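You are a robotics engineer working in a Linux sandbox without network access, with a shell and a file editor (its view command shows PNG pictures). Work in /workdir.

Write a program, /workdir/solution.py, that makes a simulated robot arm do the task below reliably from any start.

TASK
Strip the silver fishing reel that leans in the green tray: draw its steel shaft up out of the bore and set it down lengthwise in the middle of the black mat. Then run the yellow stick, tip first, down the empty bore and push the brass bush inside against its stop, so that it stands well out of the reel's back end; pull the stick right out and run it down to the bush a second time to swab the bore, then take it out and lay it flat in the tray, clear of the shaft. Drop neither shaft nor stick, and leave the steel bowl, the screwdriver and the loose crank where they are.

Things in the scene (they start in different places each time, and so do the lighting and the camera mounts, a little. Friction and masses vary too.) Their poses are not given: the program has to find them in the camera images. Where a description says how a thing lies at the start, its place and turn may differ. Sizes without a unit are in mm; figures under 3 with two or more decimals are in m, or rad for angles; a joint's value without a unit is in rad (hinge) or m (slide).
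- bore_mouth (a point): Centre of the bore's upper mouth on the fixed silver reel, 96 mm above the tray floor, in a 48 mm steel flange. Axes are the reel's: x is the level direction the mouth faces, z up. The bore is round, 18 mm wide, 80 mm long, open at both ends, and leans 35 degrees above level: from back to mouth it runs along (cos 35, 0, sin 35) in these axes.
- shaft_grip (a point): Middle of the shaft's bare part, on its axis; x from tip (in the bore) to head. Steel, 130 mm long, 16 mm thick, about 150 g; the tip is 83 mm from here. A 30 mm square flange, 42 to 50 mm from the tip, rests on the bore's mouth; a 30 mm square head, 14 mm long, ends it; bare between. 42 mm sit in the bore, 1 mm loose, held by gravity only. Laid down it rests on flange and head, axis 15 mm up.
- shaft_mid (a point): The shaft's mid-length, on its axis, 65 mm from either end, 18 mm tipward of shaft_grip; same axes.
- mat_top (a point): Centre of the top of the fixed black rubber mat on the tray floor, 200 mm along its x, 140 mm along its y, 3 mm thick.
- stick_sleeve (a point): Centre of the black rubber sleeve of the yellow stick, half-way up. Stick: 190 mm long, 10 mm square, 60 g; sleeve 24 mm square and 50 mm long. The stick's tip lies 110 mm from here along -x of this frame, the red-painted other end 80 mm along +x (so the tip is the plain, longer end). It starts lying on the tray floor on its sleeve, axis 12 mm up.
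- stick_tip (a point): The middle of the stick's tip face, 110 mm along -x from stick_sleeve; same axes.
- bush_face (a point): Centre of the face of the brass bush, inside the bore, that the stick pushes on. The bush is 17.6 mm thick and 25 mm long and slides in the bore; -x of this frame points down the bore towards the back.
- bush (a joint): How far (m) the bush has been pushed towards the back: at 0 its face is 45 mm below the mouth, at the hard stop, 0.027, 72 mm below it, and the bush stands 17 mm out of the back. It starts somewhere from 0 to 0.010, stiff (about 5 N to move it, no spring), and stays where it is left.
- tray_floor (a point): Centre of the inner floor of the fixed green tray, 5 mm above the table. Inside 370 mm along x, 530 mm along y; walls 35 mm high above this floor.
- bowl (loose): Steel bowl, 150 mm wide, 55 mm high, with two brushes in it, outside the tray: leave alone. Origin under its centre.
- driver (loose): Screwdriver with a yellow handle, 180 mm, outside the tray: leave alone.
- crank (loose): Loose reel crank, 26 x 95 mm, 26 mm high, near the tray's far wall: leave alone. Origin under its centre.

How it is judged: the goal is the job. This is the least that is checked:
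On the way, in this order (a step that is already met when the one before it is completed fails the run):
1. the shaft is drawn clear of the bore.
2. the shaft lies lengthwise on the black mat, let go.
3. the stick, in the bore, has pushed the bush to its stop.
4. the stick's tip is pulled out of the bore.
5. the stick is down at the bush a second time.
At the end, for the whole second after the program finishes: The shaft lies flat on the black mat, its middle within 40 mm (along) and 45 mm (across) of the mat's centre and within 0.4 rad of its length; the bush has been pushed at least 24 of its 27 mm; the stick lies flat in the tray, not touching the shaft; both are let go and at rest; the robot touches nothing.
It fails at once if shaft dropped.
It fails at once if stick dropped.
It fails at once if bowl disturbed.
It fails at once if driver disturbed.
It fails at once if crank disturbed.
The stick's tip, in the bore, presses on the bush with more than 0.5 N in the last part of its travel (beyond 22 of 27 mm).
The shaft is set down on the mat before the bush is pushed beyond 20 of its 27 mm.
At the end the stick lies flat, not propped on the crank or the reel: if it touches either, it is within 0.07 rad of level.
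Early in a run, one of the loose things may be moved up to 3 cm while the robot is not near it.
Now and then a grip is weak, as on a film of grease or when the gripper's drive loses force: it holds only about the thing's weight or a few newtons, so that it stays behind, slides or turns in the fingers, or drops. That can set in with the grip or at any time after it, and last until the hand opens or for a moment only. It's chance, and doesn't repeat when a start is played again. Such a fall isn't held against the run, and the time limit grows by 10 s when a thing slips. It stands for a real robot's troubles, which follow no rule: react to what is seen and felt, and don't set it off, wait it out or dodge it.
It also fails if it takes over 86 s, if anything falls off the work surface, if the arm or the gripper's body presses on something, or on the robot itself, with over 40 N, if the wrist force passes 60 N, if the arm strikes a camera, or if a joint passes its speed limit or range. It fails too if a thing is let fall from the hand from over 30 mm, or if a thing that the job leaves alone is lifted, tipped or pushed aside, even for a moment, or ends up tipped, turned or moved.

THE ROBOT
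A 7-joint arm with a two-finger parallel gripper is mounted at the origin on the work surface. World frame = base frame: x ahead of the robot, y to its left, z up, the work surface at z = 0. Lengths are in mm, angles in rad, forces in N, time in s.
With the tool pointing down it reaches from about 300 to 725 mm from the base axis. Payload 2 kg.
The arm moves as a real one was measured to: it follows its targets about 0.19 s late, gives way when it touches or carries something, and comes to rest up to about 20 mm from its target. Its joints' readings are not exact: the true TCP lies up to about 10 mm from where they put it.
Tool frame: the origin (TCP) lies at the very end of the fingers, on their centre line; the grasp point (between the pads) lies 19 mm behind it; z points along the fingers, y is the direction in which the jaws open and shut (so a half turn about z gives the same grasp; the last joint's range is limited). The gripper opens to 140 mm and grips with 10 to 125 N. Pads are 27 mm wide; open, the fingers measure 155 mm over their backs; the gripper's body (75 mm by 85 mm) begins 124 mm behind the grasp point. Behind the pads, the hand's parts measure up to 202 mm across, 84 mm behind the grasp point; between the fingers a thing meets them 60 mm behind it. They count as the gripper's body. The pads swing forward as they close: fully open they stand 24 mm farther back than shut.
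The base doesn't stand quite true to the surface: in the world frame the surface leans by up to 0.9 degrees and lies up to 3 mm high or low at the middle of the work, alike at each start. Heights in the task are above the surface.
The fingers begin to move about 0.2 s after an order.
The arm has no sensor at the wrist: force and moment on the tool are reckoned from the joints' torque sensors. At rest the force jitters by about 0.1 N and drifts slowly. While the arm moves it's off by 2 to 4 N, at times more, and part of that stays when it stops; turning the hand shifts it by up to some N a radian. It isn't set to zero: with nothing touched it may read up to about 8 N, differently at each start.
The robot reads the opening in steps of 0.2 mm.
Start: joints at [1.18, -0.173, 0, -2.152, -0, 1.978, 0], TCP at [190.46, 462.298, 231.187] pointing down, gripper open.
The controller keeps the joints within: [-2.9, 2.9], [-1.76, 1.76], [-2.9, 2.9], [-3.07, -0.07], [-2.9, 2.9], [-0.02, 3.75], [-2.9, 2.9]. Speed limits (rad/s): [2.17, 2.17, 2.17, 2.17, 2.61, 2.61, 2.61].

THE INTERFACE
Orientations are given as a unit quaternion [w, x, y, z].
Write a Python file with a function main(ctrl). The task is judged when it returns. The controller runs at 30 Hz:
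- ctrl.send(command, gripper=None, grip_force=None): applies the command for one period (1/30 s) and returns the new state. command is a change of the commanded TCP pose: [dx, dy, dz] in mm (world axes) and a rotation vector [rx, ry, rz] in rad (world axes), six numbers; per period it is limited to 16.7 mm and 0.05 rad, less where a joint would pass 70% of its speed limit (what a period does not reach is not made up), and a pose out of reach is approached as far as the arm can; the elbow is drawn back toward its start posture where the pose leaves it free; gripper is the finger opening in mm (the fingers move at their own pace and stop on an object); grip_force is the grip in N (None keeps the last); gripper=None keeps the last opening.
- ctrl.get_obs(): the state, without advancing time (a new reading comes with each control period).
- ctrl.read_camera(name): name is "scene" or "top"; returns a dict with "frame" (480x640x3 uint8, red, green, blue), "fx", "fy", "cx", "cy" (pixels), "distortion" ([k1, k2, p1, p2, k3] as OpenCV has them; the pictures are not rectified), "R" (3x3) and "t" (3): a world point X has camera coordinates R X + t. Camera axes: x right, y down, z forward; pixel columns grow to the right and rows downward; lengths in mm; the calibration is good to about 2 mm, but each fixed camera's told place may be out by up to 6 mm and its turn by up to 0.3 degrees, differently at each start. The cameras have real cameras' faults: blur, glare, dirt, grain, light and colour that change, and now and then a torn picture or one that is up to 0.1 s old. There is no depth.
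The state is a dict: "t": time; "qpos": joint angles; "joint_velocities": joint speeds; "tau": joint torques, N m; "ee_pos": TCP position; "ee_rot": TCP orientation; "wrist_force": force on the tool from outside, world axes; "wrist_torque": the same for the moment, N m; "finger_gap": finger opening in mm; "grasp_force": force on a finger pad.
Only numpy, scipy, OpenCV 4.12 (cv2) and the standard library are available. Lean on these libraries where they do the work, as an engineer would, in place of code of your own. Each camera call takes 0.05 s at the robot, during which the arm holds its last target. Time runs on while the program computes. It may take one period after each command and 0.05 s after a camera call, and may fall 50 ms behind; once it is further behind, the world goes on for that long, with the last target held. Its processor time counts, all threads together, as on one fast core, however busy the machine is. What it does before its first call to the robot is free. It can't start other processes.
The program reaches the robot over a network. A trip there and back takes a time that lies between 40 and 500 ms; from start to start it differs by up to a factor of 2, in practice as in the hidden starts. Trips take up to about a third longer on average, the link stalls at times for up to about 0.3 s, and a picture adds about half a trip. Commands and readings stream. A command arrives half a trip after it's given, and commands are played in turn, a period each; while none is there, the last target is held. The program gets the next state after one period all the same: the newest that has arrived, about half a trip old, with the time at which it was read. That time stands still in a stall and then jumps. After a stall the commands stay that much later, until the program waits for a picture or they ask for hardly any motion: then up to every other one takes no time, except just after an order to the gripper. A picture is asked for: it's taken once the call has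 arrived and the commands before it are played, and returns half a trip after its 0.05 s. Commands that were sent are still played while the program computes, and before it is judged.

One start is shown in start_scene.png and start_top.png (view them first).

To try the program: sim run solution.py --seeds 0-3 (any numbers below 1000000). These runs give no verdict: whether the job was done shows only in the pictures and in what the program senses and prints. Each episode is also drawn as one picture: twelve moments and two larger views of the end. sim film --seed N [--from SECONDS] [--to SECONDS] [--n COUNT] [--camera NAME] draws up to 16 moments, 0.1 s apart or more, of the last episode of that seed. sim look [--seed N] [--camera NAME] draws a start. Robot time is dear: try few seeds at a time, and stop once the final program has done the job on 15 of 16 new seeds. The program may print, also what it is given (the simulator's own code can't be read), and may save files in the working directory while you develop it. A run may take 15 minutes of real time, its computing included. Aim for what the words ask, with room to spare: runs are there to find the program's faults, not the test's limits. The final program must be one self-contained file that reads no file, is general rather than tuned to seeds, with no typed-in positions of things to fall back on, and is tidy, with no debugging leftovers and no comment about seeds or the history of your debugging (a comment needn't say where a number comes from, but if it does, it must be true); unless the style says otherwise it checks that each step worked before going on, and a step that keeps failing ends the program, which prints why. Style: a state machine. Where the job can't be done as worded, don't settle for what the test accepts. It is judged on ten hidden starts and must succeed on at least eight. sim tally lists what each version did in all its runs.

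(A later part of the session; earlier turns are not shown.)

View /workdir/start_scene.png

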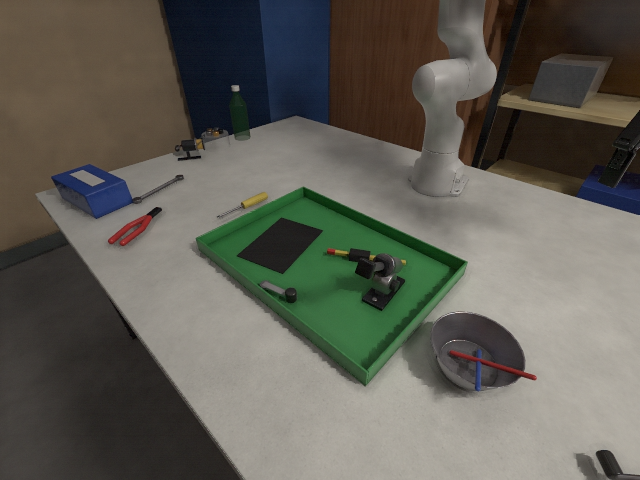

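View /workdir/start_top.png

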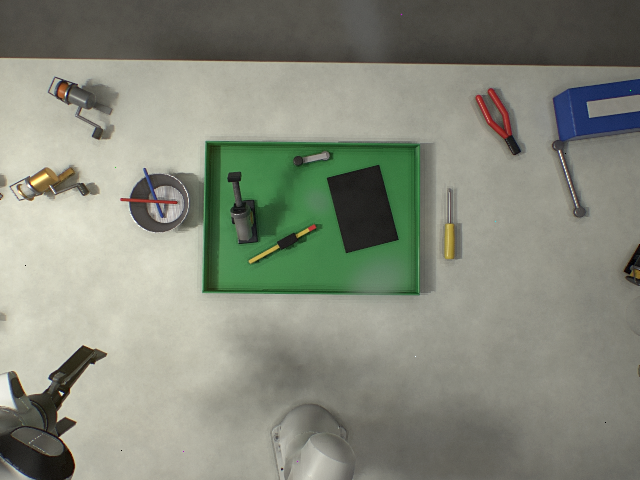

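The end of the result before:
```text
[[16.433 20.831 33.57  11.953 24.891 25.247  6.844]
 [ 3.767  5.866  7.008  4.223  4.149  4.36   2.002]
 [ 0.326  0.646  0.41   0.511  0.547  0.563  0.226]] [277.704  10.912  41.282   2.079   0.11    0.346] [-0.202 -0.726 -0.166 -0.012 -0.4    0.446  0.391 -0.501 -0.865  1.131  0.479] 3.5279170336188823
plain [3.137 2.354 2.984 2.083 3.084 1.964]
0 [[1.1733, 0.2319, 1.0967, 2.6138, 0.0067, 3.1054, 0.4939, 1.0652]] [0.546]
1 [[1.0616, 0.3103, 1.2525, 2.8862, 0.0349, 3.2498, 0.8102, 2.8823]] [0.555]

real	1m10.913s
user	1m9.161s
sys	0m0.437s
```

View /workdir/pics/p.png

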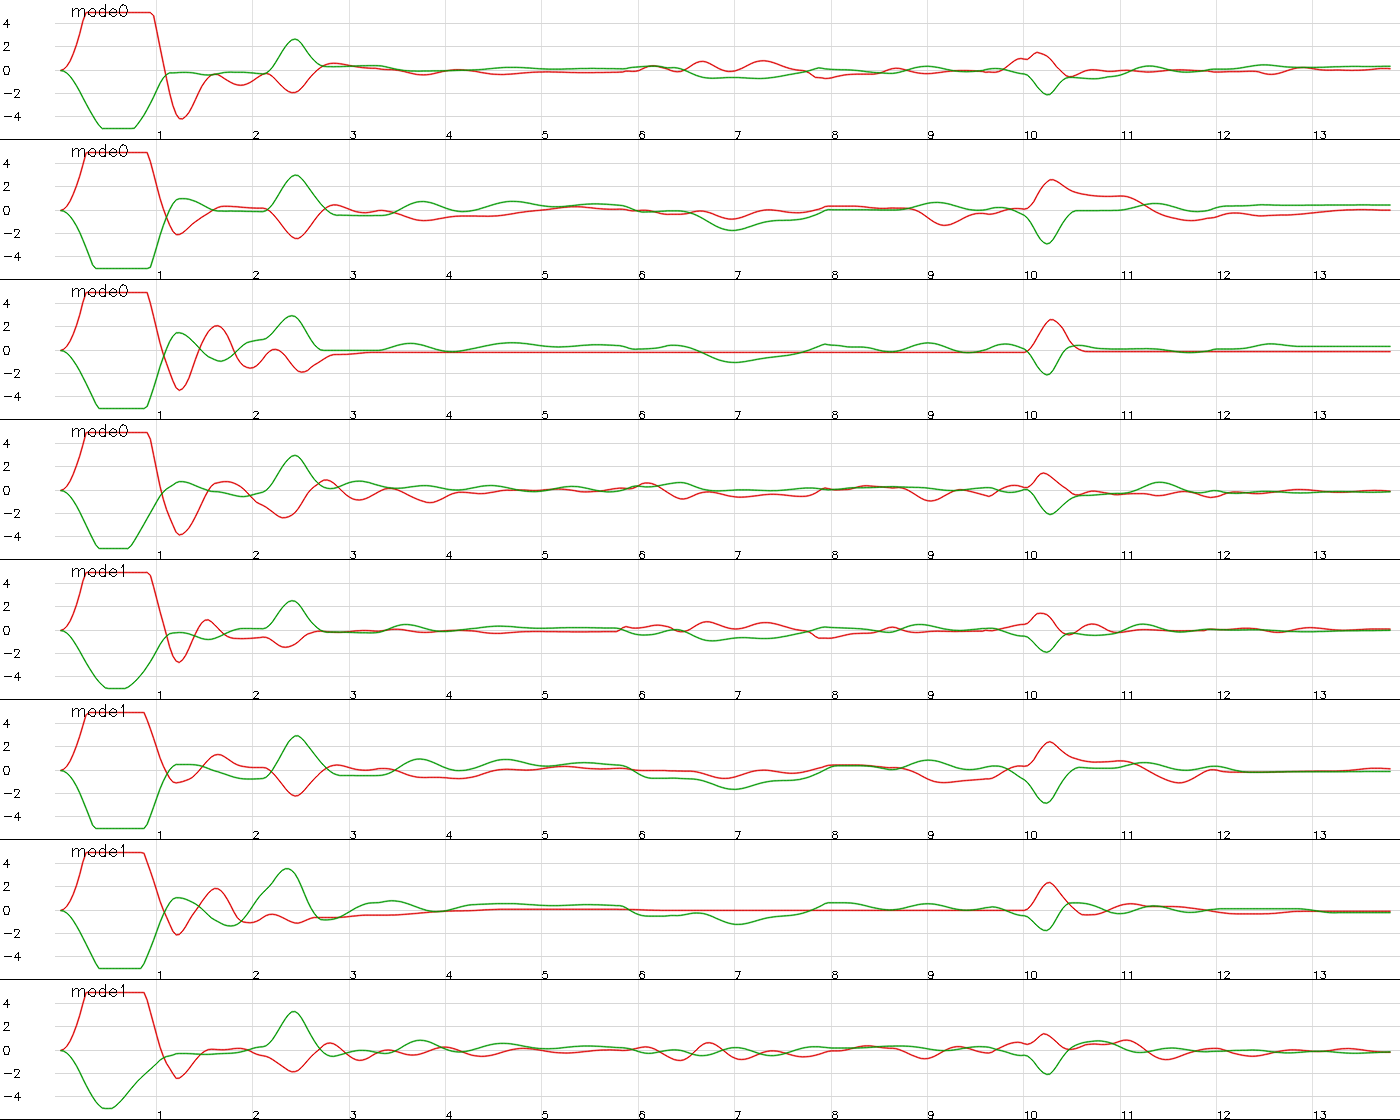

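```bash
cd /workdir; mkdir -p src; cat > src/a_geometry.py <<'E'
"""Strip a fishing reel: shaft onto the mat, stick twice down the bore, stick back into the tray.

The file has five parts: geometry, vision, the arm, planning, and the state machine (class Job).
Lengths are in mm, angles in rad, forces in N. A pose is a 4x4 matrix in the world frame.
"""
import itertools
from collections import Counter, deque, namedtuple
from enum import Enum, auto
from functools import cached_property

import cv2
import numpy as np
from scipy.optimize import least_squares
from scipy.spatial import ConvexHull
from scipy.spatial.transform import Rotation

cv2.setNumThreads(1)

# ---------------------------------------------------------------------------- geometry

UP = np.array([0.0, 0.0, 1.0])


def shift(x=0.0, y=0.0, z=0.0):
    pose = np.eye(4)
    pose[:3, 3] = x, y, z
    return pose


def turn(x=0.0, y=0.0, z=0.0):
    pose = np.eye(4)
    pose[:3, :3] = cv2.Rodrigues(np.array([x, y, z], float))[0]
    return pose


def nudged(pose, step):
    """The pose moved by a shift and a rotation vector given in its own axes."""
    return pose @ shift(*step[:3]) @ turn(*step[3:])


def plus(pose, step):
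    """The pose moved by a shift and a rotation vector given in world axes."""
    moved = turn(*step[3:]) @ pose
    moved[:3, 3] = pose[:3, 3] + step[:3]
    return moved


def minus(a, b):
    """The step for which plus(b, step) is a."""
    return np.r_[a[:3, 3] - b[:3, 3], Rotation.from_matrix(a[:3, :3] @ b[:3, :3].T).as_rotvec()]


def carry(pose, points):
    """Points of a frame in the world; a stack of poses gives a stack of point sets."""
    moved = np.asarray(points, float) @ np.swapaxes(pose[..., :3, :3], -1, -2)
    return moved + (pose[:3, 3] if pose.ndim == 2 else pose[:, None, :3, 3])


def heading(pose):
    return np.arctan2(pose[1, 0], pose[0, 0])


def wrap(angle):
    return (angle + np.pi) % (2 * np.pi) - np.pi


def grid(*axes):
    return np.stack(np.meshgrid(*axes, indexing="ij"), -1).reshape(-1, len(axes)).astype(float)


def pose_grid(places, turns):
    """Every one of the turns at every one of the places."""
    poses = np.tile(np.array(turns), (len(places), 1, 1))
    poses[:, :3, 3] = np.repeat(places, len(turns), axis=0)
    return poses


inv = np.linalg.inv
norm = np.linalg.norm


class Part:
    """A convex solid. `cue` names the View picture in which its outline is sought (None: it only hides)."""

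    def __init__(self, corners, cue):
        self.corners, self.cue = corners, cue
        self.planes = np.unique(ConvexHull(corners).equations.round(5), axis=0)

    def distance(self, points):
        """Distance to the nearest face plane, negative inside."""
        return (points @ self.planes[:, :3].T + self.planes[:, 3]).max(-1)

    def hides(self, points, eye):
        start = points @ self.planes[:, :3].T + self.planes[:, 3] + 0.2
        rate = (eye - points) @ self.planes[:, :3].T + 1e-9
        cross = -start / rate
        return np.where(rate < 0, cross, 0).max(1).clip(0) < np.where(rate > 0, cross, 1).min(1)


def box(xs, ys, zs, cue="colour"):
    return Part(grid(xs, ys, zs), cue)


def bar(x0, x1, width, cue="colour"):
    return box((x0, x1), (-width / 2, width / 2), (-width / 2, width / 2), cue)


def rod(x0, x1, width, pose=np.eye(4), cue="colour"):
    x, angle = grid((x0, x1), np.arange(24) * np.pi / 12).T
    return Part(carry(pose, np.c_[x, width / 2 * np.cos(angle), width / 2 * np.sin(angle)]), cue)


# Frames: tray and reel on the tray floor (the reel's under its mouth), mat under its centre,
# shaft at shaft_grip, stick at stick_sleeve. BORE is at the mouth, with x pointing out of it.
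LEAN = np.radians(35)
BORE = shift(z=96) @ turn(y=-LEAN)
SHAFT_SEAT = BORE @ shift(x=41)
STICK_TIP = np.array([-110.0, 0.0, 0.0])
STOP_DEPTH = 72.0
MAT_HEIGHT = 3.0
TRAY_HALF = np.array([185.0, 265.0])
WALL_HEIGHT = 35.0

TRAY = [box((-189, 189), (-269, 269), (-5, WALL_HEIGHT), "green")]
WALLS = [box(xs, ys, (0, WALL_HEIGHT), None) for s in (-1, 1)
         for xs, ys in (((185 * s, 189 * s), (-269, 269)), ((-189, 189), (265 * s, 269 * s)))]
MAT = [box((-100, 100), (-70, 70), (0, MAT_HEIGHT))]
DRUM = shift(-20, 0, 38) @ turn(z=np.pi / 2)
REEL = [rod(-12, 0, 48, BORE), rod(-80, -6, 40, BORE), rod(-18, 18, 48, DRUM), rod(15, 30, 20, DRUM),
        box((-83, 27), (-24, 24), (0, 6))]
SHAFT = [rod(-83, 40, 16), bar(-41, -33, 30), bar(33, 47, 30)]
STICK = [bar(-110, -25, 10, "warm"), bar(25, 80, 10, "warm"), bar(-25, 25, 24, "dark")]
E
cat > src/b_vision.py <<'E'


# ---------------------------------------------------------------------------- vision


class Camera:
    """A fixed camera: its lens and its pose."""

    def __init__(self, shot):
        self.focal = np.array([shot["fx"], shot["fy"]])
        self.centre = np.array([shot["cx"], shot["cy"]])
        self.distortion = np.asarray(shot["distortion"], float)
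        self.pose = inv(np.vstack([np.c_[shot["R"], shot["t"]], [0, 0, 0, 1]]))

    def project(self, points, pose=None):
        """Pixels of world points (cv2.projectPoints also makes a Jacobian, too slow for the searches)."""
        pose = self.pose if pose is None else pose
        local = (points - pose[:3, 3]) @ pose[:3, :3]
        x, y = local[..., 0] / local[..., 2], local[..., 1] / local[..., 2]
        k1, k2, p1, p2, k3 = self.distortion
        r2 = x * x + y * y
        gain = 1 + r2 * (k1 + r2 * (k2 + r2 * k3)) + 2 * (p1 * y + p2 * x)
        return np.stack([x * gain + p2 * r2, y * gain + p1 * r2], -1) * self.focal + self.centre

    def onto(self, pixels, plane):
        """World points at which the pixels' rays meet the x-y plane of a pose."""
        matrix = np.vstack([np.c_[np.diag(self.focal), self.centre], [0, 0, 1]])
        flat = cv2.undistortPoints(np.asarray(pixels, float).reshape(-1, 1, 2), matrix, self.distortion)[:, 0]
        rays = np.c_[flat, np.ones(len(flat))] @ self.pose[:3, :3].T
        eye, normal = self.pose[:3, 3], plane[:3, 2]
        return eye + rays * ((plane[:3, 3] - eye) @ normal / (rays @ normal))[:, None]


class View:
    """A camera's picture, balanced so that the work surface is white, and the cues drawn from it."""

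    def __init__(self, camera, frames):
        self.camera = camera
        if len(frames) == 3:  # the median of three gets rid of a torn picture
            a, b, c = frames
            frames = [np.maximum(np.minimum(a, b), np.minimum(np.maximum(a, b), c))]
        picture = np.mean(frames, axis=0, dtype=np.float32)
        sample = picture[120::8, 120:560:8].reshape(-1, 3)
        light = sample.min(1)
        self.colour = picture / np.median(sample[light >= np.median(light)], axis=0).clip(1)

    def mix(self, red, green, blue):
        return cv2.transform(self.colour, np.float32([[red, green, blue]]))

    @cached_property
    def light(self):
        return self.mix(0.3, 0.5, 0.2)

    @cached_property
    def dark(self):
        return -np.sqrt(self.light + 0.03)

    @cached_property
    def warm(self):
        return self.mix(1, 0, -1)

    @cached_property
    def smooth(self):
        return cv2.split(cv2.GaussianBlur(self.colour, (0, 0), 0.8))

    @cached_property
    def green(self):
        red, green, blue = self.smooth
        return (green - np.maximum(red, blue)) / (green + 0.15)

    @cached_property
    def solid(self):
        """1 where something covers the green of the tray, 0 where nothing does; judged locally, for glare."""
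        coarse = cv2.resize(self.green, None, fx=1 / 8, fy=1 / 8, interpolation=cv2.INTER_AREA)
        coarse = cv2.morphologyEx(coarse, cv2.MORPH_CLOSE, np.ones((13, 13), np.uint8))
        bare = cv2.resize(coarse, self.green.shape[::-1]).clip(0.08)
        return (1.6 - 2.2 * self.green / bare).clip(0, 1)

    @cached_property
    def yellow(self):
        red, green, blue = self.smooth
        return (4 * (np.minimum(red, green) - blue - 0.5 * abs(green - red)) / (green + 0.25) - 0.2).clip(0, 1)

    @cached_property
    def red(self):
        red, green, blue = self.smooth
        return (4 * (red - np.maximum(green, blue)) / (red + 0.25) - 0.5).clip(0, 1)

    def at(self, cue, pixels):
        """A cue's values at an N x M array of pixels."""
        pixels = pixels.astype(np.float32)
        return np.concatenate([cv2.remap(getattr(self, cue), pixels[i:i + 30000], None, cv2.INTER_LINEAR,
                                         borderMode=cv2.BORDER_REPLICATE) for i in range(0, len(pixels), 30000)])


def likeness(view, probes, poses):
    """How well each of the poses suits the picture. A probe is (cue, weight, points on the thing)."""
    return sum(weight * view.at(cue, view.camera.project(carry(poses, points))).mean(1)
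               for cue, weight, points in probes)


def likeliest(views, probes, poses):
    scores = np.mean([likeness(view, probes, poses) for view in views], axis=0)
    return poses[scores.argmax()], scores.max()


MAT_PROBES = [("solid", 1, grid((-94, -45, 0, 45, 94), (-64, 0, 64), [0])),
              ("solid", -0.5, np.r_[grid((-108, 108), (-60, 0, 60), [0]), grid((-90, 0, 90), (-78, 78), [0])])]
REEL_PROBES = [("solid", 0.5, carry(BORE, np.r_[grid((25, 40, 55, 70), [0], [0]), grid([81], (-10, 10), [0])])),
               ("solid", 0.5, np.r_[carry(BORE, grid((-70, -40, -10), (-15, 15), [0])), grid((-76, 20), (-18, 18), [6])]),
               ("solid", -0.4, carry(BORE, np.r_[grid((50, 60), (-19, 19), [0]), [[112, 0, 0]]])),
               ("solid", -0.3, np.r_[grid((-70, 10), (-42, 42), [30]), grid([-95], (-15, 15), [6])])]
STICK_PROBES = [("yellow", 0.7, grid((-105, -92, -79, -66, -53, -42, -32, 32, 42, 53), [0], [0])),
                ("red", 0.3, grid((66, 75), [0], [0])),
                ("yellow", -0.5, grid((-120, -16, 0, 16, 90), [0], [0])),
                ("yellow", -0.5, grid((-90, -50, 45), (-14, 14), [0]))]

Edges = namedtuple("Edges", "camera points normals pixels weights")


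def outline(camera, parts, pose, blockers):
    """Visible points along the parts' outlines, with their outward normals in the picture and their cues."""
    points, normals, cues = [], [], []
    for part in parts:
        if part.cue is None:
            continue
        pixels = camera.project(carry(pose, part.corners))
        ring = cv2.convexHull(pixels.astype(np.float32), returnPoints=False)[:, 0]
        ahead = np.roll(ring, -1)
        sides = pixels[ahead] - pixels[ring]
        lengths = norm(sides, axis=1)
        ends = np.cumsum(lengths)
        along = np.arange(0.5, ends[-1], max(1.5, ends[-1] / 120))
        side = np.searchsorted(ends, along)
        left = ((ends[side] - along) / lengths[side])[:, None]
        points.append(left * part.corners[ring[side]] + (1 - left) * part.corners[ahead[side]])
        normals.append(sides[side, ::-1] * [1, -1] / lengths[side, None])
        cues += [part.cue] * len(side)
    points, normals = np.concatenate(points), np.concatenate(normals)
    seen = np.ones(len(points), bool)
    for others, other_pose in [(parts, pose), *blockers]:
        into = inv(other_pose)
        local, eye = carry(into @ pose, points), carry(into, camera.pose[:3, 3])
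        for other in others:
            seen &= ~other.hides(local, eye)
    return points[seen], normals[seen], np.array(cues)[seen]


def find_edges(view, parts, pose, reach, blockers=()):
    """For each outline point, the strongest edge of the picture within about `reach` pixels of it."""
    points, normals, cues = outline(view.camera, parts, pose, blockers)
    pixels = view.camera.project(carry(pose, points))
    steps = np.arange(-2 * reach - 1, 2 * reach + 1.1, 0.5)
    lines = pixels[:, None] + steps[:, None] * normals[:, None]
    tangents = normals[:, None, ::-1] * [0.7, -0.7]
    slope = np.zeros((len(points), len(steps) - 3))
    for cue in set(cues):
        rows = cues == cue
        profile = sum(view.at(cue, lines[rows] + k * tangents[rows]) for k in (-1, 0, 1)) / 3
        fall = profile[:, :-3] - profile[:, 3:]
        slope[rows] = norm(fall, axis=2) if fall.ndim == 3 else fall
    before, here, after = slope[:, :-2], slope[:, 1:-1], slope[:, 2:]
    offsets = steps[1:-4] + 0.75
    strength = (here / 0.12).clip(0) * ((here >= before) & (here > after))
    best = np.arange(len(points)), (np.sqrt(strength) * np.exp(-0.5 * (offsets / reach) ** 2)).argmax(1)
    bend = (2 * here - before - after)[best].clip(1e-6)
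    found = offsets[best[1]] + (0.25 * (after - before)[best] / bend).clip(-0.25, 0.25)
    return Edges(view.camera, points, normals, pixels + found[:, None] * normals, strength[best].clip(0, 1) ** 2)


def misfit(edges, pose, camera_pose=None):
    """Pixels by which the outline misses the edges found."""
    return ((edges.camera.project(carry(pose, edges.points), camera_pose) - edges.pixels) * edges.normals).sum(1)


def soften(errors, scale):
    """Errors whose squares sum to the Cauchy loss; unlike a loss set in the solver, this spares the priors."""
    return np.sign(errors) * scale * np.sqrt(np.log1p((errors / scale) ** 2))


def fit(views, parts, guess, spread, blockers=(), reaches=(2.5, 1.5, 1.0)):
    """Fit a solid's outline to the views. `spread` is the doubt in the guess, along and about its own axes.

    Returns the pose and the share of the visible outline that lies on edges.
    """
    spread, x, pose = np.array(spread), np.zeros(6), guess
    for reach in reaches:
        found = [find_edges(view, parts, pose, reach, blockers) for view in views]

        def residuals(x):
            trial = nudged(guess, x * spread)
            return np.concatenate([e.weights * soften(misfit(e, trial), reach / 2) for e in found] + [x])

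        x = least_squares(residuals, x, method="trf", ftol=1e-3, max_nfev=8).x
        pose = nudged(guess, x * spread)
    support = np.concatenate([e.weights * (abs(misfit(e, pose)) < 0.8) for e in found])
    return pose, support.sum() / max(len(support), 40)


def align_cameras(views, tray, things):
    """Fit the tray, the things on it and both cameras' poses together, so that the cameras agree.

    `things` is a list of (parts, pose). Corrects the cameras and returns the poses of tray and things.
    """
    told = [view.camera.pose for view in views]
    on_tray = [inv(tray) @ pose for _, pose in things]
    solids = [TRAY] + [parts for parts, _ in things]
    spread = np.array([[3.5] * 3 + [0.003] * 3] * 2 + [[20, 20, 2.5, 0.01, 0.01, 0.05]]
                      + [[20, 20, 0, 0, 0, 0.2]] * len(things))
    free = spread > 0

    def unpack(x):
        steps = np.zeros(spread.shape)
        steps[free] = x * spread[free]
        floor = nudged(tray, steps[2])
        return ([nudged(pose, step) for pose, step in zip(told, steps)],
                [floor] + [nudged(floor @ pose, step) for pose, step in zip(on_tray, steps[3:])])

    x = np.zeros(free.sum())
    poses = unpack(x)[1]
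    for reach, count in ((6, 1), (2.5, len(solids)), (1.5, len(solids)), (1, len(solids))):
        found = []
        for (v, view), k in itertools.product(enumerate(views), range(count)):
            blockers = [(WALLS, poses[0])] + [(solids[j], poses[j]) for j in range(1, count) if j != k]
            found.append((v, k, find_edges(view, solids[k], poses[k], reach, blockers if k else ())))

        def residuals(x):
            cameras, trial = unpack(x)
            return np.concatenate([(1 if k else 0.6) * e.weights * soften(misfit(e, trial[k], cameras[v]), reach / 2)
                                   for v, k, e in found] + [x])

        x = least_squares(residuals, x, ftol=1e-2, max_nfev=5).x
        cameras, poses = unpack(x)
        for view, pose in zip(views, cameras):
            view.camera.pose = pose
    return poses


def find_tray(top):
    mask = cv2.morphologyEx((top.green > 0.07).astype(np.uint8), cv2.MORPH_OPEN, np.ones((3, 3), np.uint8))
    contours = cv2.findContours(mask, cv2.RETR_EXTERNAL, cv2.CHAIN_APPROX_SIMPLE)[0]
    if not contours:
        return None
    rim = top.camera.onto(max(contours, key=cv2.contourArea), shift(z=5 + WALL_HEIGHT))
    (x, y), sides, angle = cv2.minAreaRect(rim[:, :2].astype(np.float32))
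    if norm(np.sort(sides) - 2 * TRAY_HALF) > 60:
        return None
    return shift(x, y, 5) @ turn(z=wrap(4 * np.radians(angle)) / 4)


def search_floor(views, tray, probes, height, wanted, pitch=5.0, count=60, margin=0.0):
    """The likeliest level pose at a height over the tray floor, among the places that `wanted` lets through."""
    axes = [np.arange(-half, half, pitch) for half in TRAY_HALF + margin]
    places = carry(tray, grid(*axes, [height]))
    places = places[wanted(places)]
    if not len(places):
        return None, 0.0
    step = 2 * np.pi / count
    pose, _ = likeliest(views[:1], probes, pose_grid(places, [tray @ turn(z=k * step) for k in range(count)]))
    near = np.linspace(-1, 1, 7)
    return likeliest(views, probes, pose @ pose_grid(grid(near * pitch, near * pitch, [0]),
                                                     [turn(z=angle) for angle in near * step]))


def shows(view, cue, points):
    """A cue's values at world points."""
    return view.at(cue, view.camera.project(points)[:, None])[:, 0]
E
cat > dev/v1.py <<'E'
import pickle,time,sys
exec(open('src/a_geometry.py').read()+open('src/b_vision.py').read())
np.set_printoptions(precision=3,suppress=True,linewidth=170)
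def survey(d):
    views=[View(Camera(d[n][0]),[s['frame'] for s in d[n]]) for n in('top','scene')];top=views[0]
    tray=find_tray(top)
    mat,ms=search_floor([top],tray,MAT_PROBES,0,lambda p:np.mean([shows(top,'solid',p+o) for o in grid((-40,0,40),(-40,0,40),[0])],0)>.75,8,60)
    reel,rs=search_floor([top],tray,REEL_PROBES,0,lambda p:(shows(top,'solid',p+96*UP)>.5)&(MAT[0].distance(carry(inv(mat),p))>5))
    stick,ss=search_floor([top],tray,STICK_PROBES,12,lambda p:(shows(top,'solid',p)>.5)&(MAT[0].distance(carry(inv(mat),p-10*UP))>-1))
    full=REEL+[Part(carry(SHAFT_SEAT,p.corners),p.cue) for p in SHAFT]
    P=align_cameras(views,tray,[(MAT,mat),(full,reel),(STICK,stick)])
    return views,P,[TRAY,MAT,full,STICK],(ms,rs,ss)
def draw(view,items,centre,r=45,k=5):
    c=np.int32(view.camera.project(np.array(centre,float)));o=c-r
    im=cv2.getRectSubPix(np.uint8((view.colour.clip(0,1.2)/1.2)**.7*255),(2*r+1,2*r+1),(float(c[0]),float(c[1])))
    im=cv2.resize(im,None,fx=k,fy=k,interpolation=cv2.INTER_CUBIC)
    for parts,pose in items:
        p,n,_=outline(view.camera,parts,pose,[i for i in items if i[0] is not parts and i[0] is not TRAY])
        for u in view.camera.project(carry(pose,p)): cv2.circle(im,tuple(np.int32(((u-o+.5)*k-.5)*8)),8,(255,0,255),-1,cv2.LINE_AA,3)
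    return im[...,::-1]
if __name__=='__main__':
    T=[]
    for i in range(8):
        d=pickle.load(open(f'data/s{i}.pkl','rb'));t=time.process_time()
        views,P,S,sc=survey(d);print(i,round(time.process_time()-t,2),np.array(sc),minus(P[0],np.eye(4)),P[2][:3,3],heading(P[2]).round(3),[minus(v.camera.pose,Camera(d[n][0]).pose)[:3].round(1) for v,n in zip(views,('top','scene'))])
        T.append(np.vstack([draw(v,list(zip(S,P)),P[2][:3,3]+[0,0,70],49) for v in views]))
    cv2.imwrite('pics/m.png',np.vstack([np.hstack(T[:4]),np.hstack(T[4:])]))
E
export OMP_NUM_THREADS=1; python3 dev/v1.py
```

View /workdir/pics/m.png

```text
0 0.49 [0.959 0.957 1.   ] [537.929  -3.273   5.198   0.004   0.009  -0.002] [493.    174.      6.338] 0.153 [array([-3.7, -1.6, -1.1]), array([3.9, 1.8, 0.7])]
1 0.39 [0.958 0.988 1.   ] [535.021  -0.066   1.432   0.004   0.012   0.002] [555.101 120.459   1.667] 0.568 [array([-1.1, -4.1,  0.7]), array([1.2, 4.4, 6.3])]
2 0.36 [0.998 0.994 1.   ] [537.228  -1.8     3.272   0.006   0.005   0.001] [540.295   6.983   3.306] -0.039 [array([-4.2, -1.6, -1.6]), array([4.4, 1.7, 5. ])]
3 0.34 [1.    0.949 0.999] [537.62   -4.839   4.215   0.003   0.004   0.002] [522.385  29.589   4.386] -0.013 [array([-1.4,  0.5, -1.9]), array([ 1.5, -0.4,  3.4])]
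4 0.36 [1.    0.971 1.   ] [534.85   -2.156   3.009   0.004   0.012  -0.001] [590.806  76.345   2.693] 0.108 [array([-1.7, -0.9,  4. ]), array([ 1.8,  1. , -0.1])]
5 0.35 [1.    0.998 1.   ] [538.49   -2.591   3.993   0.004   0.006  -0.002] [ 477.303 -169.733    3.703] -0.157 [array([-0.5, -1.7,  1.3]), array([0.5, 1.7, 0.7])]
6 0.36 [0.999 0.965 1.   ] [538.947  -3.766   4.019   0.001   0.007   0.004] [572.643 -63.992   3.738] -0.092 [array([-0.2, -0.9,  0.3]), array([0.2, 1. , 1.6])]
7 0.33 [0.99  0.957 1.   ] [534.608  -2.86    4.062   0.002   0.01    0.003] [510.16  -84.7     4.124] -0.103 [array([-2. ,  0. ,  0.5]), array([2.1, 0. , 1.3])]
```

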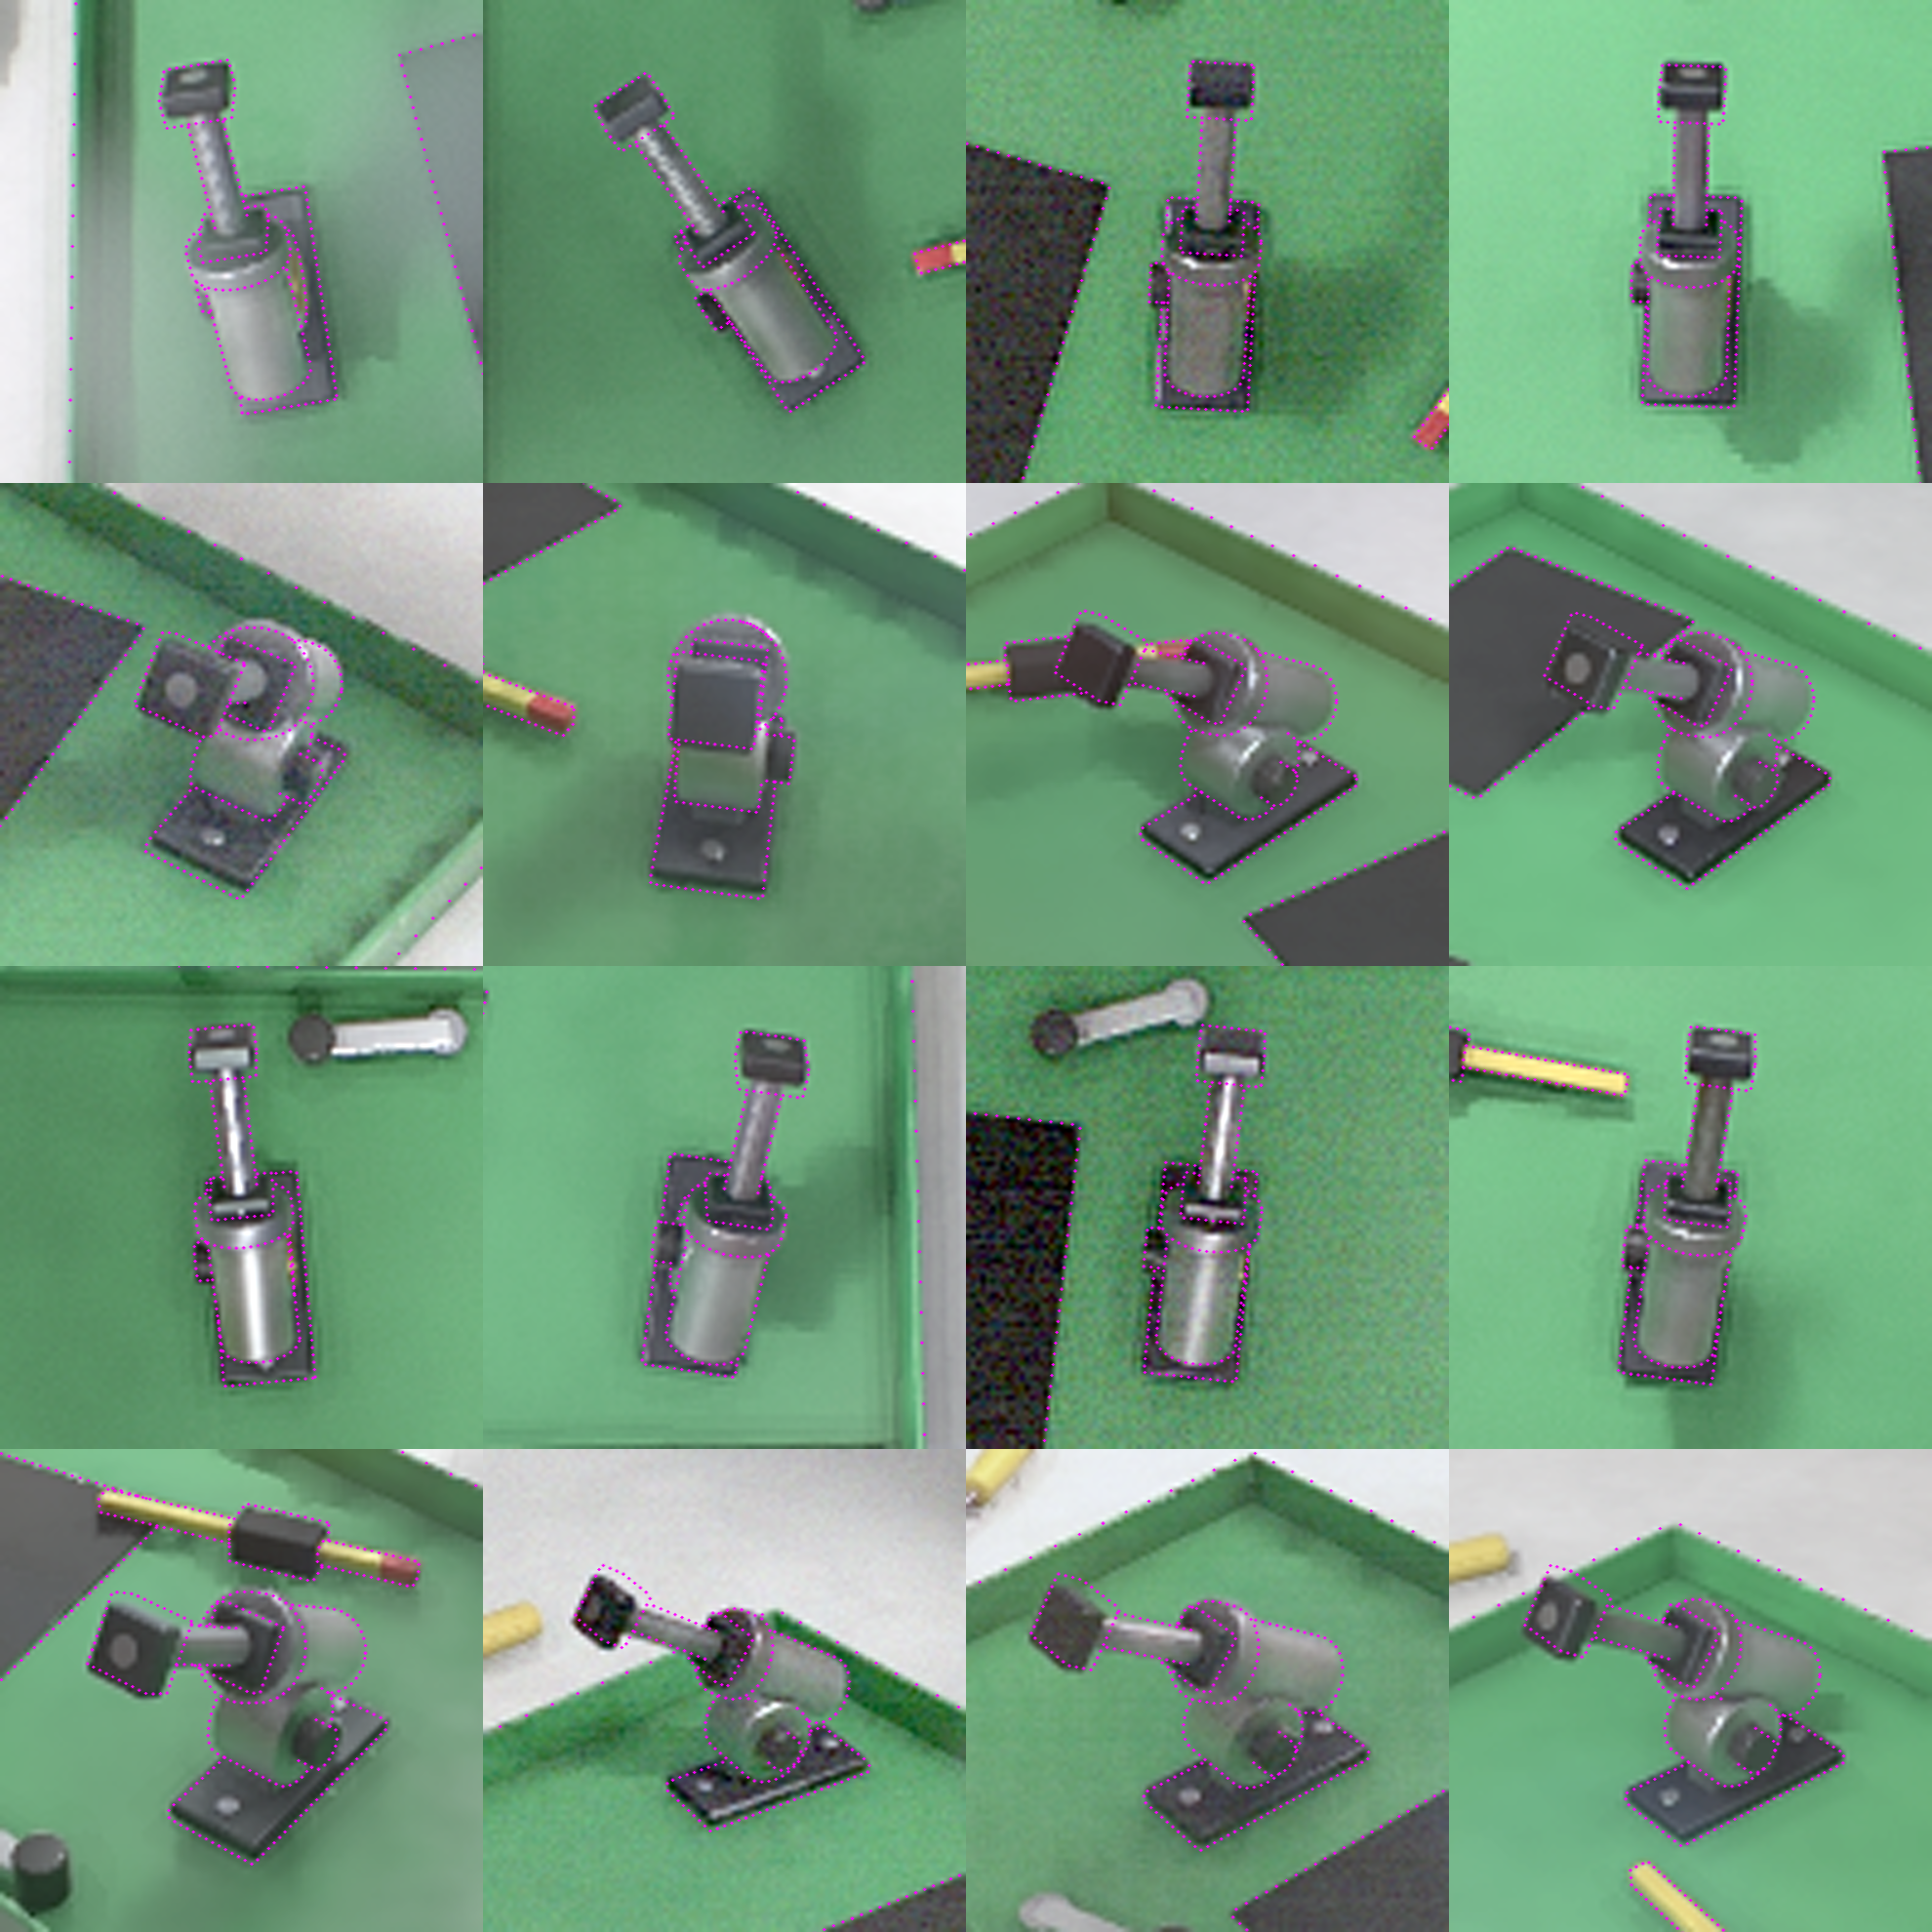

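```bash
cd /workdir; cat > dev/v2.py <<'E'
exec(open('dev/v1.py').read().split("if __name__")[0])
names='wall flen flw tube tubel dx dz dw dr k1 kr p0 p1 pw ph droop low'.split()
p=np.array([4,12,48,40,80,-20,38,18,48,30,20,-83,27,24,6,4.5,1.])
def build(p):
    wall,flen,flw,tube,tubel,dx,dz,dw,dr,k1,kr,p0,p1,pw,ph,droop,low=p
    D=shift(dx,0,dz)@turn(z=np.pi/2);seat=BORE@shift(z=-low)@turn(y=droop/100)@shift(41)
    return [box((-185-wall,185+wall),(-265-wall,265+wall),(-5,35),'green')],[rod(-flen,0,flw,BORE),rod(-tubel,-6,tube,BORE),rod(-dw,dw,dr,D),rod(15,k1,kr,D),box((p0,p1),(-pw,pw),(0,ph))],seat
def allparts(p):
    T,R,s=build(p);return T+R+[Part(carry(s,a.corners),a.cue) for a in SHAFT]
Ds=[pickle.load(open(f'data/s{i}.pkl','rb')) for i in range(8)]
for it in range(7):
    TRAY,REEL,SHAFT_SEAT=build(p);A0=allparts(p);AP=[allparts(p+.5*e) for e in np.eye(len(p))]
    H=np.eye(len(p))*.3;g=np.zeros(len(p));ss=[]
    for d in Ds:
        views,P,S,sc=survey(d);Js=[];rs=[]
        for vi,v in enumerate(views):
            for k in range(4):
                e=find_edges(v,S[k],P[k],1.,[(S[j],P[j]) for j in range(1,4) if j!=k]+([(WALLS,P[0])] if k else []));r=misfit(e,P[k]);J=np.zeros((len(r),len(p)+21))
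                if k in(0,2):
                    own=np.abs([a.distance(e.points) for a in S[k]]).argmin(0)+(k==2)
                    sup=lambda a,m:(v.camera.project(carry(P[k],a.corners))@e.normals[m].T).max(0)
                    for o in set(own):
                        m=own==o
                        for j in range(len(p)): J[m,j]=(sup(AP[j][o],m)-sup(A0[o],m))/.5
                sc=np.array([1,1,1,.001,.001,.001])
                for j in range(6): J[:,len(p)+vi*6+j]=misfit(e,P[k],nudged(v.camera.pose,np.eye(6)[j]*sc))-r
                if k:
                    for jj,j in enumerate((0,1,5)): J[:,len(p)+9+3*k+jj]=misfit(e,nudged(P[k],np.eye(6)[j]*sc))-r
                w=e.weights/np.sqrt(1+(r/.5)**2);Js.append(J*w[:,None]);rs.append(r*w)
                if k==2: ss.append(np.median(abs(r[e.weights>.5])))
        J=np.vstack(Js);r=np.concatenate(rs);A=J[:,:len(p)];B=J[:,len(p):];Q=np.linalg.solve(B.T@B+.005*np.eye(21),B.T)
        A=A-B@(Q@A);H+=A.T@A;g+=A.T@r
        if it==6: print(minus(P[0],np.eye(4)))
    p=p-1.3*np.linalg.solve(H,g);print(np.mean(ss).round(3),dict(zip(names,p.round(1).tolist())))
E
OMP_NUM_THREADS=1 python3 dev/v2.py
```

```text
0.376 {'wall': 4.8, 'flen': 13.1, 'flw': 47.4, 'tube': 38.2, 'tubel': 78.9, 'dx': -20.6, 'dz': 37.7, 'dw': 17.7, 'dr': 48.1, 'k1': 30.1, 'kr': 21.3, 'p0': -82.7, 'p1': 27.0, 'pw': 24.3, 'ph': 7.9, 'droop': 4.6, 'low': 1.5}
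0.268 {'wall': 5.0, 'flen': 13.3, 'flw': 46.9, 'tube': 37.2, 'tubel': 78.6, 'dx': -20.6, 'dz': 37.4, 'dw': 17.5, 'dr': 48.1, 'k1': 30.1, 'kr': 21.5, 'p0': -82.5, 'p1': 27.1, 'pw': 24.4, 'ph': 8.0, 'droop': 4.5, 'low': 1.9}
0.25 {'wall': 5.0, 'flen': 13.5, 'flw': 46.7, 'tube': 37.0, 'tubel': 78.6, 'dx': -20.6, 'dz': 37.4, 'dw': 17.4, 'dr': 48.1, 'k1': 30.1, 'kr': 21.7, 'p0': -82.5, 'p1': 27.1, 'pw': 24.5, 'ph': 8.0, 'droop': 4.5, 'low': 2.0}
0.249 {'wall': 5.0, 'flen': 13.6, 'flw': 46.7, 'tube': 36.9, 'tubel': 78.6, 'dx': -20.5, 'dz': 37.4, 'dw': 17.4, 'dr': 48.1, 'k1': 30.0, 'kr': 21.7, 'p0': -82.4, 'p1': 27.1, 'pw': 24.5, 'ph': 7.9, 'droop': 4.4, 'low': 2.1}
0.249 {'wall': 5.0, 'flen': 13.6, 'flw': 46.6, 'tube': 36.9, 'tubel': 78.6, 'dx': -20.5, 'dz': 37.4, 'dw': 17.4, 'dr': 48.2, 'k1': 30.1, 'kr': 21.7, 'p0': -82.4, 'p1': 27.1, 'pw': 24.5, 'ph': 7.9, 'droop': 4.2, 'low': 2.2}
0.249 {'wall': 5.0, 'flen': 13.6, 'flw': 46.6, 'tube': 36.9, 'tubel': 78.6, 'dx': -20.5, 'dz': 37.4, 'dw': 17.4, 'dr': 48.2, 'k1': 30.1, 'kr': 21.8, 'p0': -82.4, 'p1': 27.2, 'pw': 24.5, 'ph': 7.9, 'droop': 4.1, 'low': 2.3}
[538.252  -2.168   5.554   0.011   0.004  -0.003]
[536.214   1.106   1.491   0.009   0.002   0.002]
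[538.546  -1.379   3.142   0.01   -0.002  -0.001]
[538.179  -3.896   4.345   0.005   0.001   0.002]
[535.167  -1.118   3.153   0.01    0.002  -0.001]
[539.43   -1.595   3.779   0.004   0.003  -0.001]
[539.826  -2.832   3.878   0.002  -0.      0.003]
[535.777  -2.177   3.85    0.002   0.004   0.002]
0.249 {'wall': 5.0, 'flen': 13.6, 'flw': 46.6, 'tube': 36.9, 'tubel': 78.6, 'dx': -20.5, 'dz': 37.4, 'dw': 17.4, 'dr': 48.1, 'k1': 30.1, 'kr': 21.7, 'p0': -82.4, 'p1': 27.1, 'pw': 24.5, 'ph': 7.9, 'droop': 4.1, 'low': 2.3}
```

```bash
cd /workdir; python3 - <<'E'
s=open('src/a_geometry.py').read()
s=s.replace("189","190").replace("269","270")
s=s.replace("SHAFT_SEAT = BORE @ shift(x=41)","SHAFT_SEAT = BORE @ shift(z=-1.2) @ turn(y=0.045) @ shift(x=41)  # the loose shaft droops")
s=s.replace("shift(-20, 0, 38)","shift(-20.5, 0, 37.5)").replace('''[rod(-12, 0, 48, BORE), rod(-80, -6, 40, BORE), rod(-18, 18, 48, DRUM), rod(15, 30, 20, DRUM),
        box((-83, 27), (-24, 24), (0, 6))]''','''[rod(-13.5, 0, 47.5, BORE), rod(-79.5, -6, 37.5, BORE), rod(-17.5, 17.5, 48, DRUM), rod(15, 30, 22, DRUM),
        box((-82.5, 27.2), (-24.5, 24.5), (0, 8))]''')
s+='''

@cache
def hand_parts(gap):
    """The gripper in the tool frame: pads, the linkages behind them, and body with wrist."""
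    half = gap / 2
    end = np.sqrt(100 ** 2 - (half - 5) ** 2) - 100  # the pads swing back as they open
    parts = []
    for side in (-1, 1):
        pad = [(half, end), (half + 7, end), (half, end - 62), (half + 11, end - 62)]
        links = [(half, end - 62), (half + 14, end - 62), (half + 31, end - 78), (68, -165), (6, -165)]
        parts += [Part(np.array([(x, side * y, z) for x in (-width, width) for y, z in shape]), cue)
                  for shape, width, cue in ((pad, 13.5, "dark"), (links, 18, None))]
    return parts + [box((-38, 38), (-43, 43), (-245, -143), None), rod(245, 480, 120, turn(y=np.pi / 2), None)]
'''
s=s.replace("import cached_property","import cache, cached_property")
open('src/a_geometry.py','w').write(s)
E
cat > dev/v3.py <<'E'
exec(open('dev/v1.py').read().split("if __name__")[0])
L,PP=pickle.load(open('data/dyn.pkl','rb'))
views,P,S,sc=survey(PP[0][1]);T=[]
for o,d in PP[1:]:
    vs=[View(v.camera,[s['frame'] for s in d[n]]) for v,n in zip(views,('top','scene'))]
    H=shift(*o['ee_pos']);H[:3,:3]=Rotation.from_quat(o['ee_rot'],scalar_first=True).as_matrix()
    parts=hand_parts(round(o['finger_gap']));t=time.process_time()
    F,q=fit(vs,parts,H,[8,8,8,.005,.005,.005],reaches=(4,2.5,1.5,1));print(minus(F,H),q,time.process_time()-t)
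    T.append(np.vstack([draw(v,[(parts,F)],carry(F,[0,0,-40]),35,7) for v in vs]))
cv2.imwrite('pics/m.png',np.hstack(T))
for i in range(8):
    d=pickle.load(open(f'data/s{i}.pkl','rb'))
    for n in('top','scene'):
        f=np.float32([s['frame'] for s in d[n]]).mean(3);m=np.median(f,0);print([ (round(float(np.abs(cv2.blur(a-m,(3,3))).mean(1).max()),1), np.round(cv2.phaseCorrelate(a,m)[0],2).tolist()) for a in f])
E
OMP_NUM_THREADS=1 python3 dev/v3.py
```

View /workdir/pics/m.png

```text
[-7.384 -3.581 -7.442 -0.001 -0.     0.002] 0.7058520471702986 0.018858625000000018
[ 8.251 20.679  5.436 -0.    -0.001 -0.001] 0.31136828536884603 0.02421371899999991
[-4.167 -0.157  0.267  0.     0.    -0.001] 0.8627764406910172 0.014860571000000045
[-2.392 -0.187  1.167  0.     0.    -0.001] 0.5987069245149153 0.014633170999999945
[(0.0, [-0.0, 0.0]), (18.9, [-0.01, 0.03]), (6.2, [-0.0, -0.01])]
[(7.4, [0.0, 0.0]), (11.5, [-0.0, -0.0]), (3.9, [-0.01, -0.01])]
[(0.4, [0.0, 0.0]), (8.7, [0.0, -0.0]), (3.4, [0.0, 0.0])]
[(6.3, [0.0, -0.0]), (1.3, [0.0, -0.0]), (5.8, [0.0, -0.0])]
[(8.8, [0.0, -0.0]), (3.2, [-0.01, -0.01]), (22.6, [-0.0, -0.01])]
[(5.2, [-0.0, 0.0]), (3.7, [-0.0, 0.0]), (6.9, [-0.0, -0.0])]
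[(1.1, [-0.0, -0.0]), (1.6, [-0.0, 0.0]), (3.7, [-0.01, 0.0])]
[(3.8, [-0.0, 0.0]), (1.8, [0.0, 0.0]), (3.4, [0.0, -0.0])]
[(8.1, [0.0, -0.0]), (4.1, [-0.0, 0.0]), (7.9, [-0.0, -0.0])]
[(5.9, [0.0, -0.0]), (4.6, [-0.0, -0.0]), (17.0, [-0.0, -0.0])]
[(0.3, [0.0, -0.0]), (0.3, [-0.0, 0.0]), (0.3, [0.0, 0.0])]
[(4.0, [-0.0, -0.01]), (3.3, [-0.0, 0.01]), (4.6, [0.0, 0.0])]
[(24.7, [-0.0, 0.0]), (2.3, [-0.0, 0.0]), (29.8, [0.01, -0.01])]
[(3.0, [0.0, -0.0]), (2.2, [0.0, 0.01]), (3.0, [0.01, 0.0])]
[(21.4, [0.0, -0.0]), (1.2, [0.0, -0.0]), (1.4, [-0.0, 0.0])]
[(1.5, [-0.0, 0.0]), (1.2, [-0.0, -0.0]), (1.4, [0.0, -0.0])]
```

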